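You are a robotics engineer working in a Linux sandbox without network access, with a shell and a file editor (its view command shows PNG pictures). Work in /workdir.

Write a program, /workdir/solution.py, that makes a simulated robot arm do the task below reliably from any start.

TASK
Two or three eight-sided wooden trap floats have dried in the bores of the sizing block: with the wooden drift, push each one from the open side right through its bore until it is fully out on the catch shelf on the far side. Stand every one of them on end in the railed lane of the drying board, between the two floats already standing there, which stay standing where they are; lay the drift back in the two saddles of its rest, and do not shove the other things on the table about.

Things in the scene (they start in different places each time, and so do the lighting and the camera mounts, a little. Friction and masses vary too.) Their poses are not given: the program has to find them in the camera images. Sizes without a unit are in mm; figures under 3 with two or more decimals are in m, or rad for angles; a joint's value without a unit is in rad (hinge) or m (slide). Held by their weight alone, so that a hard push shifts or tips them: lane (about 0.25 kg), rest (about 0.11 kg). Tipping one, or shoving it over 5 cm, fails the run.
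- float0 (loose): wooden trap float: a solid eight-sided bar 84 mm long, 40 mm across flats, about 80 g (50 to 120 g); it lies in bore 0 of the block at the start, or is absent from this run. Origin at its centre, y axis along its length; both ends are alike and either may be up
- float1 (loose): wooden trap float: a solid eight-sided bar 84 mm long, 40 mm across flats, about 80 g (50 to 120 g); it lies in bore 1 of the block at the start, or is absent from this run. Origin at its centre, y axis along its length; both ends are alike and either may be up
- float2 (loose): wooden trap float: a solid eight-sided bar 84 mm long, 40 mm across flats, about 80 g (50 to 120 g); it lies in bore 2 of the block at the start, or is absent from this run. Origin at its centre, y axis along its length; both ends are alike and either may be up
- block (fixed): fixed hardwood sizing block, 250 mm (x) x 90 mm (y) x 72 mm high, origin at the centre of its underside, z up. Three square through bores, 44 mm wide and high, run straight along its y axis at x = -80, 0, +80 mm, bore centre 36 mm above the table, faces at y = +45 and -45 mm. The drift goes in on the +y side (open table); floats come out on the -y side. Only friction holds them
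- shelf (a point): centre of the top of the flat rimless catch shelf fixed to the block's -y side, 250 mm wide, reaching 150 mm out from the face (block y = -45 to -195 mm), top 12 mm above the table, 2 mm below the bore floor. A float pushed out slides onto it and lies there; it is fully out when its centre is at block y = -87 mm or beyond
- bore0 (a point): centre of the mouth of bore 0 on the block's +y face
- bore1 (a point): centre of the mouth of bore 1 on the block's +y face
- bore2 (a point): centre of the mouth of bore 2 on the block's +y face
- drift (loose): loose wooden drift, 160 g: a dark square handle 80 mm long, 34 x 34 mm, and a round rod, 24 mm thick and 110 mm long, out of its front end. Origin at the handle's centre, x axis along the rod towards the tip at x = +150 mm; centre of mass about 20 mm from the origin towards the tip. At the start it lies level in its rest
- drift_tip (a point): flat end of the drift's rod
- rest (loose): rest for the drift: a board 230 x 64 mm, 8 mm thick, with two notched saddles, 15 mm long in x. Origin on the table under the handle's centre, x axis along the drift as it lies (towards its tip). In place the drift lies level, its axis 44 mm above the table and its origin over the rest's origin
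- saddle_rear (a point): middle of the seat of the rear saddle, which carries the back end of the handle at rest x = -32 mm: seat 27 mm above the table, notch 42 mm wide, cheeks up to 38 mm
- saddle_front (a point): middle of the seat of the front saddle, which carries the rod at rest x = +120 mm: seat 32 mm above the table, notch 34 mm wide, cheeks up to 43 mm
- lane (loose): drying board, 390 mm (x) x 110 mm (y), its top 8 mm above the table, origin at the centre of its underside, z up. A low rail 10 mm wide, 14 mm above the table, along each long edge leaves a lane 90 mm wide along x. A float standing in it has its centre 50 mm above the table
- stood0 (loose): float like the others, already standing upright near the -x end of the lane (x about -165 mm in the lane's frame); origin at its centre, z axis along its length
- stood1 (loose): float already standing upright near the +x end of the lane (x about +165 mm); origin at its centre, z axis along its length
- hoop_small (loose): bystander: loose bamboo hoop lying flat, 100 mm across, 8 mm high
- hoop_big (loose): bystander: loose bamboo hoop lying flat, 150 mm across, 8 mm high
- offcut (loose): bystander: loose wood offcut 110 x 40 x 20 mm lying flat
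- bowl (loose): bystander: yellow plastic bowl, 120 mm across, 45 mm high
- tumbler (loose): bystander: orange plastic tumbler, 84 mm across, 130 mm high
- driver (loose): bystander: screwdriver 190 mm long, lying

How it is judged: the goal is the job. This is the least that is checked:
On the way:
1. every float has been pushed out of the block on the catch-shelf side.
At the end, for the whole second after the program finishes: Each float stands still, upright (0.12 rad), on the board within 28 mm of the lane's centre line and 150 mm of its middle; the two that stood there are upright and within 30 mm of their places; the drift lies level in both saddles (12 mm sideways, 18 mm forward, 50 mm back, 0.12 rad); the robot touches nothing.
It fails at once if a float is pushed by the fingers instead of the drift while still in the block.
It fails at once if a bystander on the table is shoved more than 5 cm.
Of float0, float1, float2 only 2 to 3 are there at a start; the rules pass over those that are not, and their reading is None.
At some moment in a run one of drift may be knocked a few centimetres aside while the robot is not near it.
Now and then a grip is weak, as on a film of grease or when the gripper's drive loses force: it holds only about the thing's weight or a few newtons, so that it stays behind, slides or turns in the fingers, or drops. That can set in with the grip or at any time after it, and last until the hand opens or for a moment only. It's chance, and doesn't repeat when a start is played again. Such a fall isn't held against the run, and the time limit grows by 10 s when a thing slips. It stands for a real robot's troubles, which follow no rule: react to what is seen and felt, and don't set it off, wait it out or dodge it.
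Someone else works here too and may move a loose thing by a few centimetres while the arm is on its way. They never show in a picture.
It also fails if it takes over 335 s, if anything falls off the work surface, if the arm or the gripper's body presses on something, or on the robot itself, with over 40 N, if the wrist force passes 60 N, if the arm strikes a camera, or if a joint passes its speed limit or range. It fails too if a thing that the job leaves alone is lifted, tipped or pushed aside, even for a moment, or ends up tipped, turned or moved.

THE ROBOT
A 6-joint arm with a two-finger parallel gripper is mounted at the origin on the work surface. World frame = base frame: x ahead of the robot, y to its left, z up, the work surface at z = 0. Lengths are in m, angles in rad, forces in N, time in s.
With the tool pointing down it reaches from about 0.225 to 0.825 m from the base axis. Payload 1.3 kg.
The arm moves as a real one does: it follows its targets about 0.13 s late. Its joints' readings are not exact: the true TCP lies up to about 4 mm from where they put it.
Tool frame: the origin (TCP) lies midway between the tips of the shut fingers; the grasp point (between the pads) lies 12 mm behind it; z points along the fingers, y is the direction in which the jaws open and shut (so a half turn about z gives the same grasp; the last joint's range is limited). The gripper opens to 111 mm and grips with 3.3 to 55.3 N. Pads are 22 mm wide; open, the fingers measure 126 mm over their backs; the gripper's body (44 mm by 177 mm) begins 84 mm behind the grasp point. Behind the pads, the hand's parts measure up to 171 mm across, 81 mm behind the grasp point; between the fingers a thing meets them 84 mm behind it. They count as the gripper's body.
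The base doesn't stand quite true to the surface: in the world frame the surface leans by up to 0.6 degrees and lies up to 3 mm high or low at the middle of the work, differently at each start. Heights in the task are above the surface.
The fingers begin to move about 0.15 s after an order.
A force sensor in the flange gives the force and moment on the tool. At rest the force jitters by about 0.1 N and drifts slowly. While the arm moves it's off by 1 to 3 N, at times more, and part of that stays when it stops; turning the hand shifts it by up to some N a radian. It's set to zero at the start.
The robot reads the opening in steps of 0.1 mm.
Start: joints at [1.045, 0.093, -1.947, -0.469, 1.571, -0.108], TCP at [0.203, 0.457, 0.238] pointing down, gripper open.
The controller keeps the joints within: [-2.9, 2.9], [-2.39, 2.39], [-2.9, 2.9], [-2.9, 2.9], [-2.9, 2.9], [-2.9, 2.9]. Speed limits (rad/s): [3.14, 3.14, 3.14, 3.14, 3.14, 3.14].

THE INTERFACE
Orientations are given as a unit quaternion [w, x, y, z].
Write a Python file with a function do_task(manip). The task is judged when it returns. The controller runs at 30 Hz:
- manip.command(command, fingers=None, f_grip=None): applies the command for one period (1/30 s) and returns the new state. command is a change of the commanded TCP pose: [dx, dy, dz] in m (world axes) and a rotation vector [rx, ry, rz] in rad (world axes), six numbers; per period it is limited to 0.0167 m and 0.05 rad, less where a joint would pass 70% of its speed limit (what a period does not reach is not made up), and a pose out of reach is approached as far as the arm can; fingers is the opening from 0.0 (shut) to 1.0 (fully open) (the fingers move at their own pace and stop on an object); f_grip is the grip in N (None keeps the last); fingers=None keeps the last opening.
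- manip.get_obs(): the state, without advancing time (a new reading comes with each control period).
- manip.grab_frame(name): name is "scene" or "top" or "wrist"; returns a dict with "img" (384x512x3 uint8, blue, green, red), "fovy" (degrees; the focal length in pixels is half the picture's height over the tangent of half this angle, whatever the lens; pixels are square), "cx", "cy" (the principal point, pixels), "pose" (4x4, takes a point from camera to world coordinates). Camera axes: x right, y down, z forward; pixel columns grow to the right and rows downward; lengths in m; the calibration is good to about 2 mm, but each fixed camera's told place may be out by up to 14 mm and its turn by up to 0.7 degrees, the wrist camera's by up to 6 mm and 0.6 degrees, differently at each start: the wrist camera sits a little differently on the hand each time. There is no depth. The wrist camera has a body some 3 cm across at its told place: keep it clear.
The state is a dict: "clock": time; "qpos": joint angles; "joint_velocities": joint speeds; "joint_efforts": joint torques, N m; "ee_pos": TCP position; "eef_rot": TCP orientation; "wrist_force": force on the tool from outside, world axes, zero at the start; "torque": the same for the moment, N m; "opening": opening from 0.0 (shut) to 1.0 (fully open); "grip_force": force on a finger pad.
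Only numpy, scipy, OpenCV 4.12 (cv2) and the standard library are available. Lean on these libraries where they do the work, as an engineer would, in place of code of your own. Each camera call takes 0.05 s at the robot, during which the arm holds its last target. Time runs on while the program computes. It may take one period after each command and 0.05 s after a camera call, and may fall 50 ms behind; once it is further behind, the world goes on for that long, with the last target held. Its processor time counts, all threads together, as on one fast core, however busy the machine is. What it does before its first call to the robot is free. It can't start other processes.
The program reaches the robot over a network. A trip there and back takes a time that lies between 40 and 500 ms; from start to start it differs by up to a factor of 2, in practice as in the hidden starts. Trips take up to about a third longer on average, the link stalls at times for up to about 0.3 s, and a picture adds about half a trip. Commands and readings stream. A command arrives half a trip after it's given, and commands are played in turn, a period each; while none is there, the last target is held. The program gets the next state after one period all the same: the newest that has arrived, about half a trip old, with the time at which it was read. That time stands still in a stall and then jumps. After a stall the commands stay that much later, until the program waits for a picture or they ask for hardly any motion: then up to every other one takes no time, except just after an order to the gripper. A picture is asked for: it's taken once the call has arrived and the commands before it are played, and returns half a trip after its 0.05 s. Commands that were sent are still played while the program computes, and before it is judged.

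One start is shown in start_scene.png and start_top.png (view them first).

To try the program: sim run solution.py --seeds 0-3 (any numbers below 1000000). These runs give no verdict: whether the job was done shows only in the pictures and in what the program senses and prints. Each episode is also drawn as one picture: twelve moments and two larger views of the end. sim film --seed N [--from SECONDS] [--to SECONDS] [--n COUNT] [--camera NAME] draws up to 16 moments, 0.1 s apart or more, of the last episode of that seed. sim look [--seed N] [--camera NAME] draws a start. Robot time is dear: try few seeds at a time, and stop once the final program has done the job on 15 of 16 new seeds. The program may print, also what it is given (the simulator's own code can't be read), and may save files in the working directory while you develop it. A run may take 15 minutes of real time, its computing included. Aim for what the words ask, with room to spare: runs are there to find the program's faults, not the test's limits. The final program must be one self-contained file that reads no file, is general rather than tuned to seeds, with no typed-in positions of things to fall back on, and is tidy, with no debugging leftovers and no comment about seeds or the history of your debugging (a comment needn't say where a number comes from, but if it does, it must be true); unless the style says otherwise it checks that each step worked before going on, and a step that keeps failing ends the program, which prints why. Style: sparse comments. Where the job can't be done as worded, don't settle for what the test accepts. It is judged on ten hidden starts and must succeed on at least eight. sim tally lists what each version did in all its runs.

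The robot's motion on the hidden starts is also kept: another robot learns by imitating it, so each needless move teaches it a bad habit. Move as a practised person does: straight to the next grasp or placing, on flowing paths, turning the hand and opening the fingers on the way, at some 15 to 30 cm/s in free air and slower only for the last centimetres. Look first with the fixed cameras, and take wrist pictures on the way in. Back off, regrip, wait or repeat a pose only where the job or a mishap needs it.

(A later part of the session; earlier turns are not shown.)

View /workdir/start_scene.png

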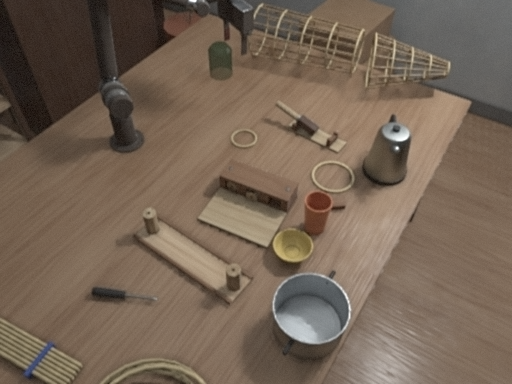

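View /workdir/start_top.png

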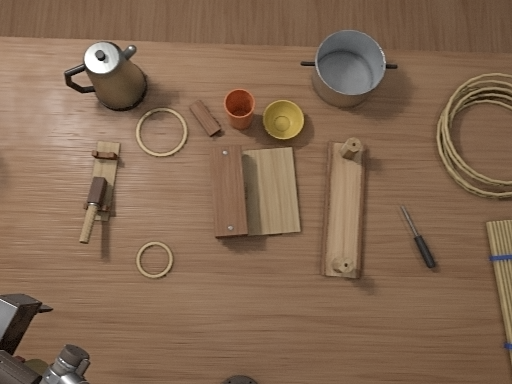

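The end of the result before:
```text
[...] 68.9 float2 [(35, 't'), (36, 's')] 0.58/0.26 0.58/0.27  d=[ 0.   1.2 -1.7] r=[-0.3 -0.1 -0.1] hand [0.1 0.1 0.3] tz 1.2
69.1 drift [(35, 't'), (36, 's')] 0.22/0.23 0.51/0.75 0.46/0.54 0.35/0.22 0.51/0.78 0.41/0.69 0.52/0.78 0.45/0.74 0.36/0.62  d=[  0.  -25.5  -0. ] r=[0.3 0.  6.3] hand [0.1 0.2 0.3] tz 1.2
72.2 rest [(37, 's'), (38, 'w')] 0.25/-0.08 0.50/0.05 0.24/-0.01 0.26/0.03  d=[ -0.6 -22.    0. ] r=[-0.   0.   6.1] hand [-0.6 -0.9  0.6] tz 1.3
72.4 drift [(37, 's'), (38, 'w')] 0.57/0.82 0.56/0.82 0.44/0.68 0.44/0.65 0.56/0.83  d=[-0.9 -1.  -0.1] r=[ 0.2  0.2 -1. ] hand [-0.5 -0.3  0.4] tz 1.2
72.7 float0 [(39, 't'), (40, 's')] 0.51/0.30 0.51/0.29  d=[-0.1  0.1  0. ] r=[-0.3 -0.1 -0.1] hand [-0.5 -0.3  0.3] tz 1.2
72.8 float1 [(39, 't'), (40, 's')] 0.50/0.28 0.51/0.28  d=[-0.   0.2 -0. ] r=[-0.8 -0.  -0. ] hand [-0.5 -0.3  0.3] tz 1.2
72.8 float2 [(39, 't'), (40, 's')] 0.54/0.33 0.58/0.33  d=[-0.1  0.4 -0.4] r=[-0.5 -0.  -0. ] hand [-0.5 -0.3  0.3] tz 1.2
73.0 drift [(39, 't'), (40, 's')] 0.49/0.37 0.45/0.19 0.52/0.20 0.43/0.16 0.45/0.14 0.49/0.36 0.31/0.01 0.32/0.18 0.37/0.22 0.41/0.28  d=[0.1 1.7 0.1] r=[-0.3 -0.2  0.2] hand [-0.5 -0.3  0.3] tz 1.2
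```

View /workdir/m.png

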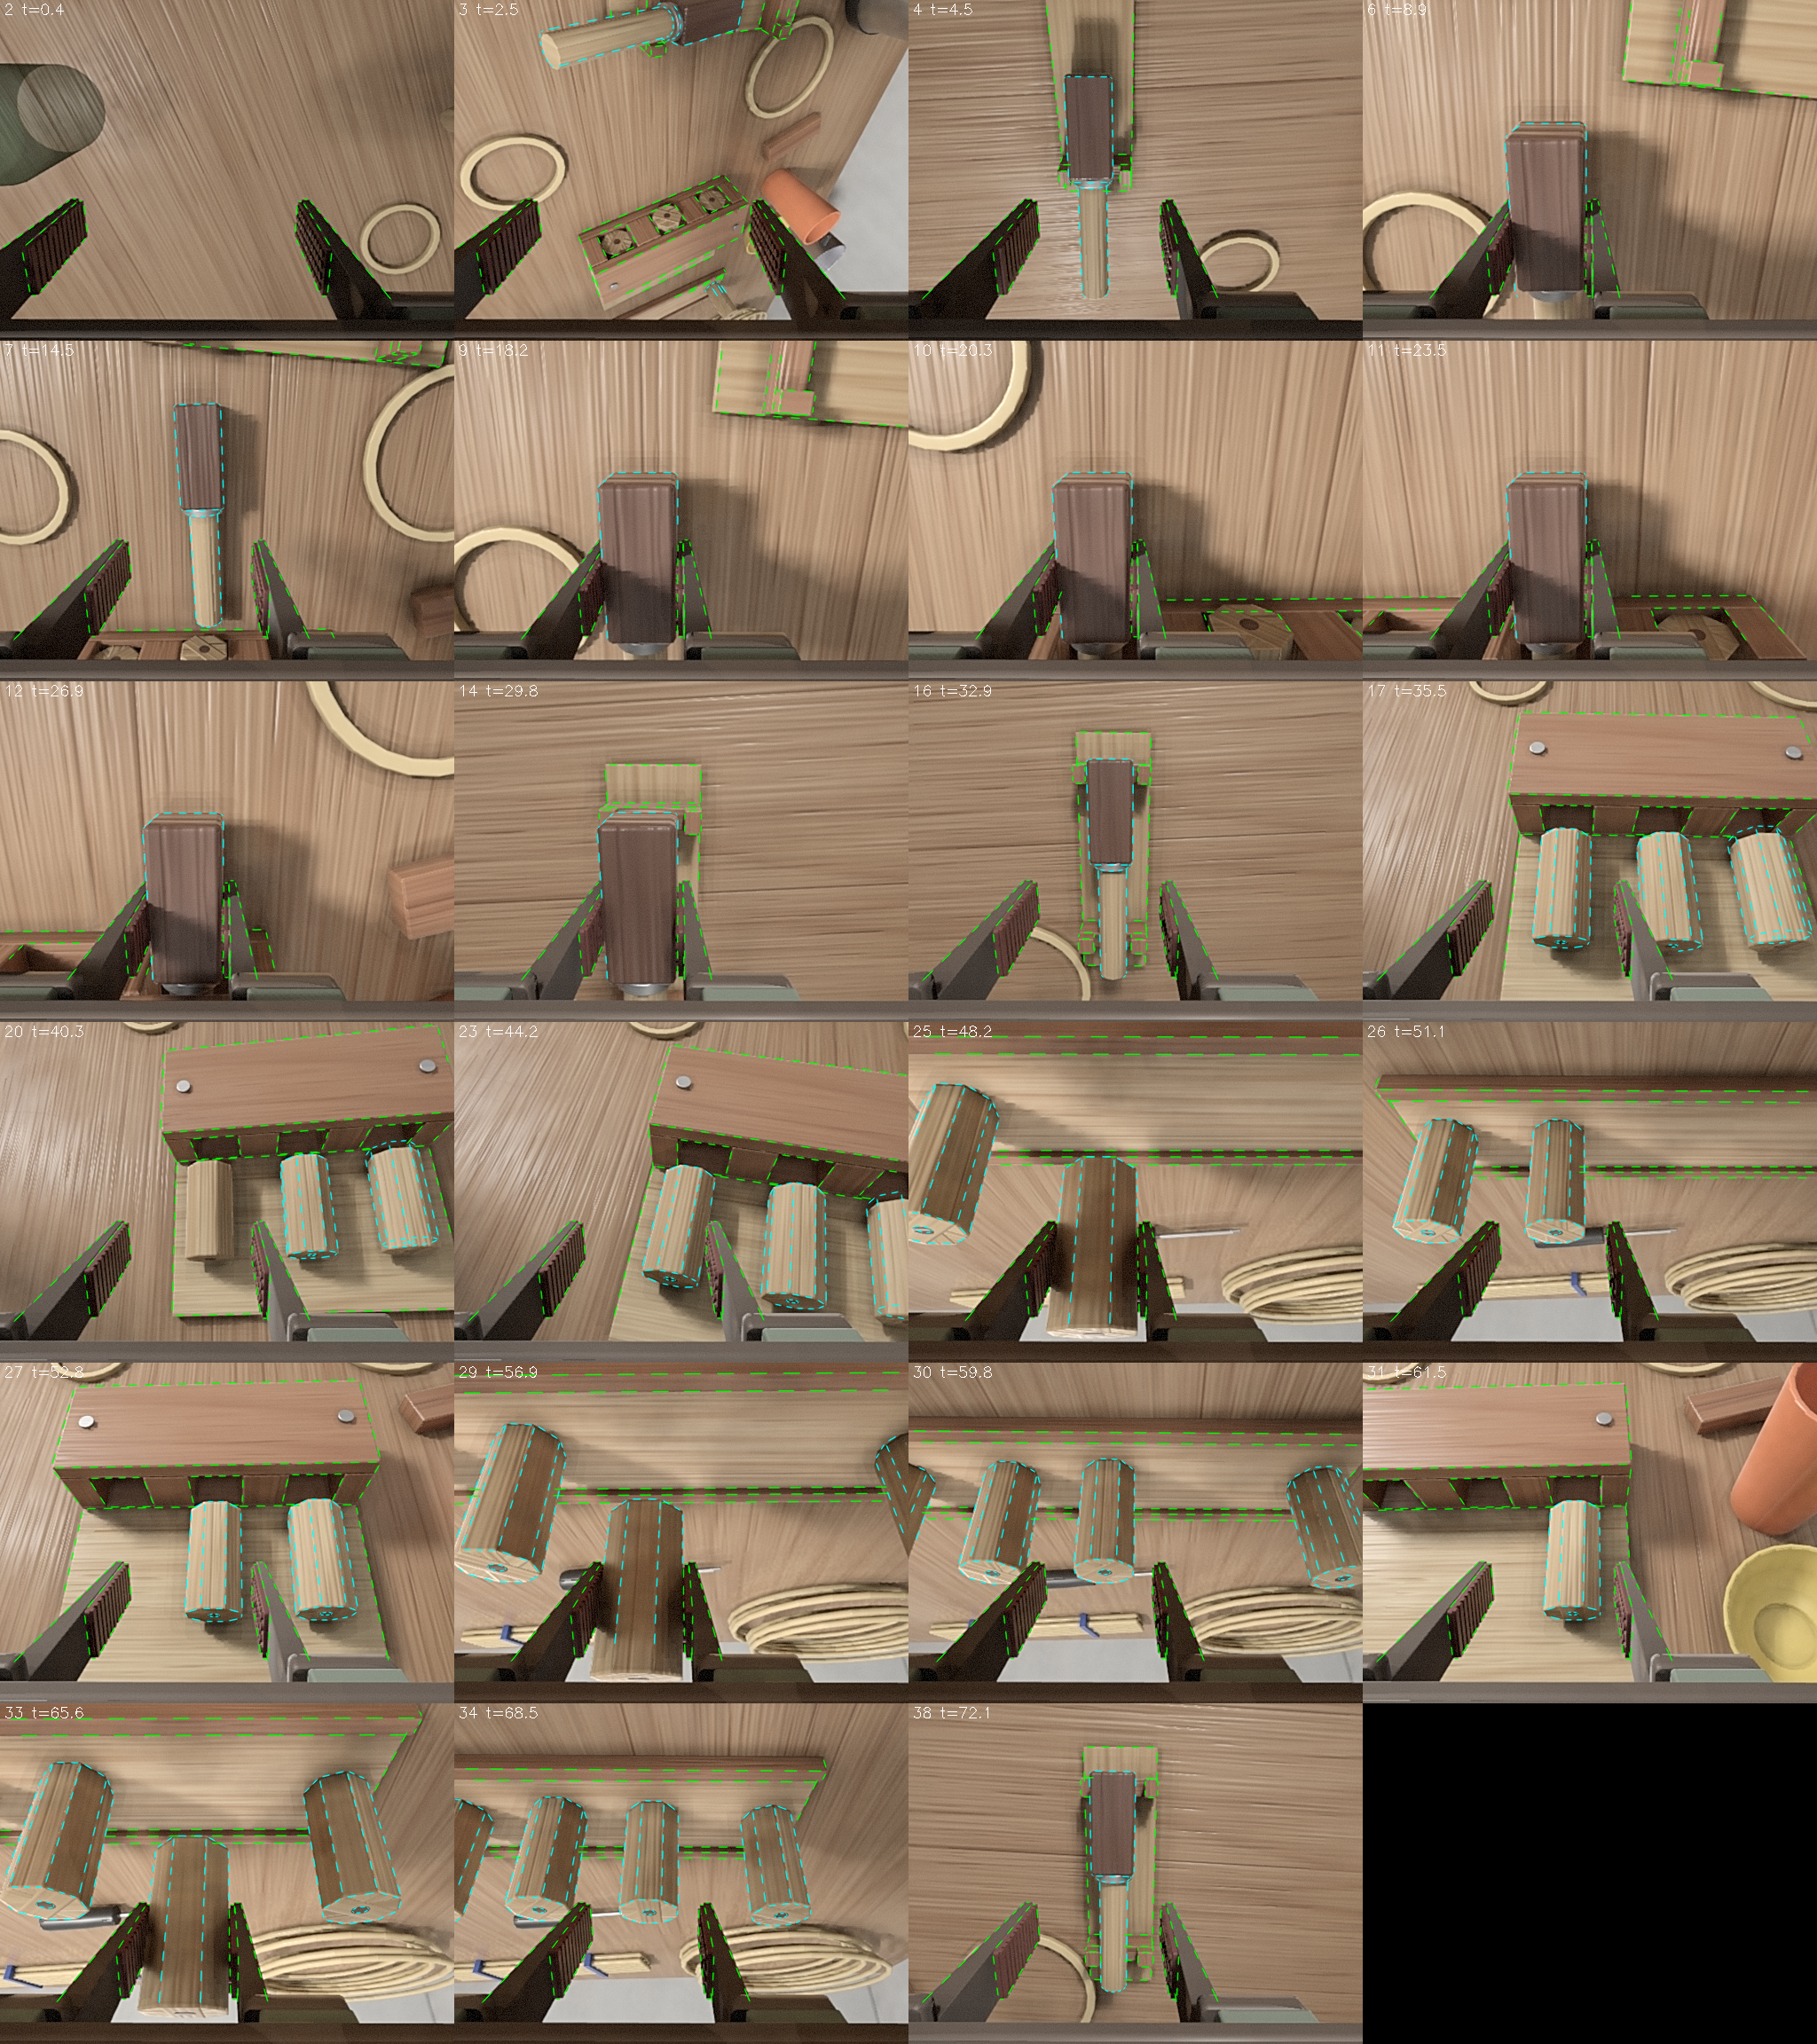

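```bash
cd /workdir && export OMP_NUM_THREADS=1 OPENBLAS_NUM_THREADS=1 && python3 trace.py 207 6 11.3 3; echo; python3 trace.py 207 36.5 39.5 3; sim film --seed 207 --from 8.8 --to 10.6 --n 8 --camera top
```

```text
6.07 p [556.6 380.6  27.5] e [ 1.  -0.6  0.8] r [ 0.  -0.1 -0.1] F [-1.  -1.  -0.8] M [-0.04 -0.13  0.02] tau [ 2.1 -2.9  0.2] w 64.0 g 0
6.17 p [556.4 380.9  27.4] e [ 0.7 -0.3  0.6] r [ 0.  -0.1 -0. ] F [-1.2 -1.  -0.7] M [-0.06 -0.13  0.04] tau [ 1.6 -2.9  0.3] w 63.8 g 0
6.27 p [555.9 381.4  27.2] e [0.2 0.1 0.5] r [ 0.  -0.1  0. ] F [-1.6 -1.6 -0.9] M [-0.08 -0.14  0.05] tau [ 1.5 -3.   0.3] w 53.0 g 0
6.37 p [555.5 381.7  27. ] e [-0.2  0.4  0.3] r [-0. -0.  0.] F [-1.8 -1.5 -0.9] M [-0.06 -0.13  0.05] tau [ 1.6 -2.8  0.2] w 37.8 g 0
6.47 p [555.5 381.8  27. ] e [-0.2  0.5  0.2] r [ 0.  -0.   0.1] F [-1.2 -1.6 -1. ] M [-0.07 -0.19  0.05] tau [ 1.7 -2.9  0.2] w 33.8 g 45
6.57 p [555.5 381.8  27. ] e [-0.2  0.5  0.1] r [ 0.  -0.   0.1] F [-1.1 -1.6 -0.8] M [-0.05 -0.18  0.04] tau [ 1.7 -2.9  0.3] w 33.8 g 45
6.67 p [555.5 381.8  27. ] e [-0.2  0.5 -1.7] r [ 0. -0.  0.] F [-1.3 -1.3 -0.6] M [-0.06 -0.18  0.05] tau [ 1.7 -2.7  0.2] w 33.8 g 45
6.77 p [555.5 381.8  27. ] e [-0.2  0.5 -7.5] r [-0.  -0.   0.1] F [-1.1 -1.7 -0.8] M [-0.07 -0.19  0.05] tau [ 1.5 -1.7  0.3] w 33.8 g 45
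6.87 p [554.7 381.4  27. ] e [ -0.9   0.1 -18.4] r [-0.1  0.1  0. ] F [-0.2 -1.3  0.3] M [ 0.01 -0.32  0.03] tau [ 1.4 -0.6  0.3] w 33.8 g 45
6.97 p [550.3 378.9  28.6] e [ -4.5  -1.5 -29.7] r [-0.6  1.1 -0.7] F [-1.6 -2.3 -4.2] M [-0.1  -0.26  0.06] tau [ 1.2 -1.5  0.2] w 33.8 g 45
7.07 p [549.6 378.9  40.4] e [ -1.3   2.3 -26.3] r [-1.   1.5 -3.9] F [-1.6 -0.3 -2.3] M [-0.04 -0.25  0.03] tau [ 1.3 -1.3  0. ] w 33.8 g 45
7.17 p [551.9 379.   58. ] e [  8.5   9.7 -10.6] r [-1.1  1.3 -8.5] F [-1.8 -0.9 -1.5] M [-0.08 -0.2   0.04] tau [ 1.8 -1.1 -0. ] w 33.8 g 45
7.27 p [550.  375.   68.7] e [15.4 14.5  0.8] r [ -1.2   1.3 -11.8] F [ 0.5 -2.2 -1.2] M [-0.06 -0.22  0.05] tau [ 1.8 -2.7 -0. ] w 33.9 g 14
7.37 p [541.4 367.1  68.8] e [15.7 15.2  1.7] r [ -1.4   1.6 -12.8] F [-0.9 -1.2 -1.7] M [-0.02 -0.22  0.04] tau [ 1.6 -3.1 -0. ] w 33.8 g 45
7.47 p [532.4 358.8  68. ] e [15.5 15.7  1.7] r [ -1.4   1.7 -13. ] F [-0.4 -1.8 -2.8] M [-0.01 -0.18  0.03] tau [ 1.5 -3.2 -0.2] w 33.8 g 45
7.57 p [523.6 350.4  67.6] e [15.5 16.   1.8] r [ -1.4   1.7 -12.8] F [-1.  -1.3 -2.1] M [ 0.   -0.18  0.02] tau [ 1.6 -3.3 -0. ] w 33.8 g 45
7.67 p [514.5 342.1  66.9] e [15.3 16.5  1.7] r [ -1.3   1.7 -12.4] F [-1.  -0.9 -3.5] M [ 0.01 -0.17  0.02] tau [ 1.5 -3.2 -0.2] w 33.8 g 45
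7.77 p [505.4 334.   66.6] e [15.1 17.1  1.5] r [ -1.3   1.7 -12.2] F [-1.3  0.1 -3.1] M [ 0.03 -0.15  0.01] tau [ 0.7 -3.3 -0. ] w 33.8 g 45
7.87 p [496.2 326.   66.3] e [14.7 17.8  1.4] r [ -1.3   1.7 -12.1] F [ 0.8  0.2 -1.6] M [ 0.03 -0.13  0.02] tau [-1.  -3.2 -0.1] w 33.8 g 45
7.96 p [487.4 319.3  66.3] e [14.7 19.8  1.8] r [ -1.3   1.8 -12.6] F [ 0.6 -0.7 -2.6] M [ 0.04 -0.11  0.01] tau [-1.8 -3.2 -0.2] w 33.8 g 45
8.06 p [477.6 312.6  66.2] e [13.8 21.8  3. ] r [ -1.    2.  -12.6] F [ 0.   0.7 -1.2] M [ 0.05 -0.08 -0.01] tau [-1.8 -3.3 -0.1] w 33.8 g 45
8.17 p [467.5 304.4  65.6] e [11.8 21.6  5.5] r [ -0.6   1.9 -11.2] F [ 0.9  0.4 -1.2] M [ 0.03 -0.05  0.02] tau [-2.1 -3.3 -0.1] w 33.8 g 45
8.27 p [459.4 295.7  63.8] e [ 8.8 18.  11.7] r [-0.3  1.5 -8.2] F [-0.1 -0.2 -2.4] M [ 0.   -0.01  0.  ] tau [-1.7 -3.3 -0.1] w 33.8 g 45
8.37 p [453.  288.6  59.1] e [ 4.  12.3 19.2] r [ 0.2  0.7 -3.7] F [ 0.3  0.8 -2.5] M [ 0.02 -0.02  0.  ] tau [-1.6 -3.5  0.2] w 33.8 g 45
8.47 p [451.6 284.8  54.1] e [ 2.6  8.6 23.3] r [ 0.5 -0.3 -0.5] F [ 0.   0.7 -0.9] M [ 0.03 -0.06  0.  ] tau [-1.9 -3.1  0.3] w 33.8 g 45
8.57 p [450.1 282.6  43.7] e [ 1.1  6.4 15.6] r [ 0.5 -0.4  0.6] F [-1.1  1.4 -3.2] M [-0.    0.05 -0.01] tau [-1.6 -3.7  0.1] w 33.8 g 45
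9.11 p [449.  276.9  28.6] e [-0.   0.8  0.7] r [ 0.2 -0.   0.1] F [-0.6  0.8 -2. ] M [ 0.01  0.01 -0.02] tau [-1.7 -3.3 -0.1] w 33.8 g 45
9.21 p [448.9 276.5  28.3] e [0.2 2.1 0.4] r [ 0.1 -0.   0. ] F [-0.2  0.5 -1.8] M [ 0.01  0.02 -0.01] tau [-1.7 -3.4 -0.1] w 33.8 g 45
9.31 p [448.8 275.8  28. ] e [0.6 7.6 0.4] r [ 0.2 -0.1 -0. ] F [-0.1  1.  -1.8] M [ 0.06  0.   -0.01] tau [-2.1 -3.4 -0.2] w 33.8 g 45
9.41 p [447.9 272.   26.5] e [ 0.2 12.7 -0.9] r [ 0.2  0.1 -0. ] F [ 0.   1.3 -2.3] M [ 0.07 -0.01 -0.01] tau [-2.2 -3.3 -0.1] w 33.8 g 45
9.51 p [446.5 264.2  23.7] e [-1.2 13.3 -3.6] r [-0.1  0.4 -0. ] F [-1.1  1.4 -2.1] M [ 0.07  0.   -0.01] tau [-2.  -3.5 -0.1] w 33.8 g 45
9.61 p [446.1 255.4  23.4] e [-1.6 12.5 -4. ] r [-0.2  0.4 -0. ] F [ 0.4  0.7 -1.9] M [ 0.03 -0.01 -0.  ] tau [-1.6 -3.6 -0.1] w 33.8 g 45
9.71 p [447.  247.5  24.9] e [-0.9 12.6 -2.4] r [-0.1  0.2 -0. ] F [ 0.2  0.5 -3.9] M [ 0.03 -0.01 -0.01] tau [-1.8 -3.4 -0.2] w 33.8 g 45
9.81 p [447.3 239.6  26. ] e [-0.6 12.7 -1.4] r [-0.   0.1 -0. ] F [ 0.1  1.3 -2.2] M [ 0.05 -0.   -0.01] tau [-1.7 -3.3 -0.1] w 33.8 g 45
9.91 p [447.6 231.7  26.7] e [-0.4 13.  -0.6] r [-0.   0.1 -0. ] F [-0.1  0.8 -2. ] M [ 0.02  0.   -0.01] tau [-1.8 -3.4 -0.1] w 33.8 g 45
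10.01 p [447.5 229.4  28.6] e [-0.7 19.8  1.2] r [1. 0. 0.] F [-0.3  6.4 -1.8] M [ 1.19  0.04 -0.02] tau [-5.6 -2.6 -1. ] w 33.8 g 45
10.10 p [447.4 229.   31.1] e [-0.8 29.9  3.7] r [ 2.1 -0.1  0. ] F [ 0.  13.5  1.4] M [ 2.34  0.05 -0.02] tau [-8.6 -1.8 -2. ] w 33.8 g 45
10.21 p [447.4 228.5  34.3] e [-0.1 -0.6  3.9] r [ 1.8 -0.2  0. ] F [-1.3 21.2  3.9] M [ 3.65  0.23 -0.1 ] tau [-12.2  -0.9  -3.2] w 33.8 g 45
10.31 p [447.1 228.4  35.2] e [-0.3 -1.6  4.9] r [ 2.1 -0.2  0.1] F [-0.8 18.8  3.5] M [ 3.51  0.13 -0.05] tau [-4.6 -0.4 -3.1] w 33.8 g 45
10.41 p [445.5 228.8  33.6] e [-1.9 -6.8  3.8] r [ 1.  -0.2  0.7] F [-0.8  5.6 -3.5] M [ 1.32 -0.03  0.1 ] tau [-0.9 -1.1 -1.1] w 33.8 g 45
10.51 p [446.7 229.   33.9] e [1.2 0.2 0.3] r [-0.8 -0.2 -0.7] F [-1.2 -0.1 -1.6] M [ 0.17  0.04 -0.02] tau [ 1.7 -1.2 -0.3] w 33.8 g 45
10.61 p [446.1 231.   33.2] e [ 0.6  2.3 -1.4] r [-0.7  0.  -0.5] F [-2.3 -0.5 -1.2] M [0.03 0.19 0.  ] tau [-2.6 -3.5  0. ] w 33.8 g 45
10.71 p [446.6 229.1  32.9] e [ 1.1  0.3 -6. ] r [-0.1  0.1 -0.2] F [-0.3  0.7 -1.9] M [ 0.21 -0.02 -0.01] tau [-1.6 -3.3  0. ] w 33.8 g 45
10.81 p [445.8 229.1  34.2] e [  0.1   0.3 -13.9] r [-0.1  0.   0.1] F [-0.3  0.9 -3.5] M [0.01 0.01 0.01] tau [-2.2 -1.5 -0.1] w 33.8 g 45
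10.91 p [445.1 228.   39.6] e [ -4.4  -2.  -19.8] r [-0.1  0.1  0. ] F [-0.1  0.6 -2.5] M [-0.01 -0.   -0.01] tau [-1.6 -1.4  0.2] w 33.8 g 45
11.01 p [443.6 225.7  47.4] e [-19.8  -8.4 -19.1] r [-0.2  0.2  0.1] F [-1.2 -0.4 -2.8] M [-0.03  0.09 -0.  ] tau [-1.5 -1.5  0. ] w 33.8 g 45
11.11 p [450.  227.8  57.1] e [-36.3 -13.  -10.3] r [0.4 0.2 0.3] F [-0.6 -1.7 -3.5] M [ 0.06  0.   -0.02] tau [-0.7 -1.4 -0.2] w 33.8 g 45
11.21 p [465.9 232.9  65.3] e [-42.6 -14.6   3.4] r [ 0.8 -0.1 -0. ] F [-0.5 -0.8 -1.1] M [-0.07  0.18  0.  ] tau [ 0.3 -1.3 -0.1] w 33.8 g 45

36.58 p [455.9 -63.   38.9] e [ 3.7 -8.   7.3] r [-0.2 -0.2  0.1] F [-0.1 -3.4 -2.7] M [-0.58 -0.09  0.05] tau [ 1.6 -2.4  0.5] w 64.0 g 0
36.68 p [454.4 -57.3  34.1] e [ 2.3 -2.8  3. ] r [-0.1 -0.1  0.2] F [ 0.6 -3.9 -3.2] M [-0.57 -0.08  0.06] tau [ 1.5 -2.5  0.5] w 64.0 g 0
36.78 p [453.5 -54.1  32.1] e [1.4 0.4 1. ] r [-0.1 -0.1  0.3] F [ 0.3 -3.9 -3.4] M [-0.55 -0.1   0.06] tau [ 1.5 -2.4  0.6] w 64.0 g 0
36.88 p [453.1 -52.6  31.6] e [1.1 1.9 0.5] r [-0.1 -0.1  0.3] F [ 0.2 -4.6 -2.8] M [-0.57 -0.1   0.07] tau [ 0.4 -2.4  0.6] w 64.0 g 0
36.98 p [452.8 -52.4  31.4] e [0.7 2.1 0.3] r [-0.  -0.1  0.3] F [ 0.7 -4.5 -3.1] M [-0.57 -0.11  0.06] tau [-1.  -2.5  0.6] w 57.6 g 0
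37.08 p [452.6 -52.2  31.3] e [0.5 2.3 0.2] r [-0.  -0.   0.3] F [ 0.7 -4.  -2.5] M [-0.56 -0.1   0.05] tau [-1.6 -2.3  0.6] w 43.0 g 0
37.18 p [452.5 -52.5  31.3] e [0.4 2.  0.2] r [ 0.  -0.1  0.2] F [ 0.5 -3.9 -2.8] M [-0.53 -0.12  0.05] tau [-1.8 -2.4  0.5] w 40.5 g 30
37.28 p [452.2 -53.4  31.2] e [ 0.2  1.1 -0.1] r [-0.1  0.1  0.1] F [ 0.8 -4.  -3.5] M [-0.7  -0.14  0.03] tau [-1.7 -2.4  0.5] w 39.8 g 13
37.38 p [452.1 -54.   31.2] e [-0.   0.5 -1.8] r [ 0.   0.1 -0. ] F [-0.1 -3.4 -2.6] M [-0.58 -0.07  0.07] tau [-1.6 -2.4  0.3] w 40.0 g 3
37.48 p [452.  -54.3  31.2] e [-0.   0.2 -7.7] r [ 0.   0.  -0.1] F [ 0.2 -3.9 -2.4] M [-0.56 -0.1   0.06] tau [-1.7 -0.7  0.5] w 40.0 g 3
37.58 p [449.7 -53.6  31.7] e [ -2.3   1.  -18.2] r [ 0.3  0.4 -0. ] F [ 1.1 -2.6 -4.3] M [-0.63 -0.12  0.05] tau [-1.4 -0.8  0.4] w 40.0 g 3
37.68 p [448.1 -53.   38.9] e [ -3.7   4.7 -25.1] r [ 1.6  0.6 -0.1] F [ 0.2 -3.1 -5.1] M [-0.62 -0.13  0.05] tau [-1.5 -0.7  0.3] w 40.0 g 3
37.78 p [448.8 -54.5  52. ] e [ -2.2  14.6 -26.4] r [ 5.3  0.4 -0.1] F [ 0.5 -2.8 -3.7] M [-0.54 -0.17  0.02] tau [-1.2 -0.7  0.1] w 35.3 g 0
37.88 p [448.8 -61.8  66.4] e [ -1.3  19.3 -20.6] r [ 7.2  0.7 -0.4] F [-0.5 -2.8 -3.7] M [-0.56 -0.11  0.04] tau [-0.4 -2.   0.2] w 7.0 g 0
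37.98 p [449.7 -75.2  80.5] e [-0.4  6.  -6.4] r [ 2.7  0.4 -0.5] F [ 0.4 -4.8  0.2] M [-0.45 -0.09  0.05] tau [ 0.7 -2.   0.1] w 0.8 g 0
38.08 p [448.9 -80.8  85.2] e [-1.2  0.3 -1.8] r [ 0.7  0.4 -0.5] F [ 0.5 -2.7 -2. ] M [-0.46 -0.04  0.07] tau [ 1.3 -2.8  0.2] w 0.7 g 0
38.18 p [449.6 -82.6  86.4] e [-0.4 -1.5 -0.5] r [ 0.2  0.2 -0.5] F [ 1.  -2.6 -2.3] M [-0.45 -0.12  0.03] tau [ 2.2 -2.4  0.1] w 11.5 g 0
38.28 p [449.4 -82.6  86.4] e [-0.6 -1.5 -0.6] r [ 0.1  0.2 -0.4] F [ 0.1 -3.1 -2.4] M [-0.46 -0.07  0.04] tau [ 1.8 -2.6  0.2] w 26.7 g 0
38.38 p [449.7 -82.2  86.7] e [-0.3 -1.  -0.3] r [ 0.1  0.1 -0.3] F [-0.  -3.  -3.1] M [-0.46 -0.09  0.05] tau [ 1.7 -2.6  0.2] w 42.6 g 0
38.48 p [450.  -81.8  86.9] e [-0.1 -0.6 -0.1] r [ 0.   0.1 -0.2] F [ 0.5 -3.1 -2.9] M [-0.45 -0.08  0.05] tau [ 1.6 -2.6  0.3] w 58.2 g 0
38.58 p [450.1 -81.5  87. ] e [ 0.  -0.3  0. ] r [ 0.   0.  -0.1] F [ 0.7 -3.2 -2.6] M [-0.45 -0.1   0.05] tau [ 1.6 -2.6  0.2] w 63.2 g 0
38.68 p [450.2 -81.3  87.1] e [-0.1  1.  -1.5] r [ 0.   0.  -0.1] F [ 0.3 -3.1 -2.3] M [-0.45 -0.09  0.04] tau [ 1.6 -2.6  0.1] w 63.9 g 0
38.78 p [450.1 -81.4  87.5] e [-0.7  5.5 -7.6] r [-0.  -0.1  0. ] F [ 0.3 -3.2 -2.3] M [-0.47 -0.09  0.04] tau [ 0.1 -0.7  0.2] w 64.0 g 0
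38.88 p [447.8 -80.7  89.2] e [ -4.1  14.4 -17.2] r [0.2 0.3 0.3] F [-0.  -2.5 -3.4] M [-0.46 -0.06  0.06] tau [-1.8 -1.   0.2] w 64.0 g 0
38.98 p [449.5 -84.8  97.8] e [ -3.7  18.7 -20.3] r [0.2 0.3 0.5] F [-0.7 -1.8 -3.1] M [-0.42 -0.07  0.05] tau [-2.4 -0.8  0.1] w 64.0 g 0
39.08 p [451.2 -94.1 109.3] e [ -2.6  14.6 -16. ] r [0.1 0.1 0.4] F [ 0.1 -2.2 -2.8] M [-0.43 -0.07  0.04] tau [-1.5 -0.7  0.3] w 64.0 g 0
39.18 p [ 452.5 -102.2  119.2] e [-1.5  7.9 -8.1] r [0.1 0.  0.2] F [ 0.7 -2.4 -1.7] M [-0.42 -0.07  0.04] tau [-1.6 -0.6  0.2] w 64.0 g 0
39.28 p [ 452.5 -108.6  124.5] e [-1.6  1.6 -2.9] r [ 0.   0.  -0.1] F [ 0.5 -2.4 -0.9] M [-0.44 -0.09  0.04] tau [-1.  -0.7  0.2] w 64.0 g 0
39.38 p [ 452.9 -109.3  126.2] e [-1.2  0.9 -2.2] r [ 0.1  0.1 -0. ] F [ 0.1 -2.1 -2. ] M [-0.43 -0.07  0.04] tau [-1.9 -0.8  0.1] w 64.0 g 0
39.48 p [ 453.  -109.1  126.9] e [-1.   1.1 -5.8] r [0.1 0.1 0. ] F [ 0.3 -2.7 -2.3] M [-0.45 -0.07  0.05] tau [-1.7 -0.8  0.1] w 64.0 g 0
picture: /workdir/pics/part_1_207.png
```

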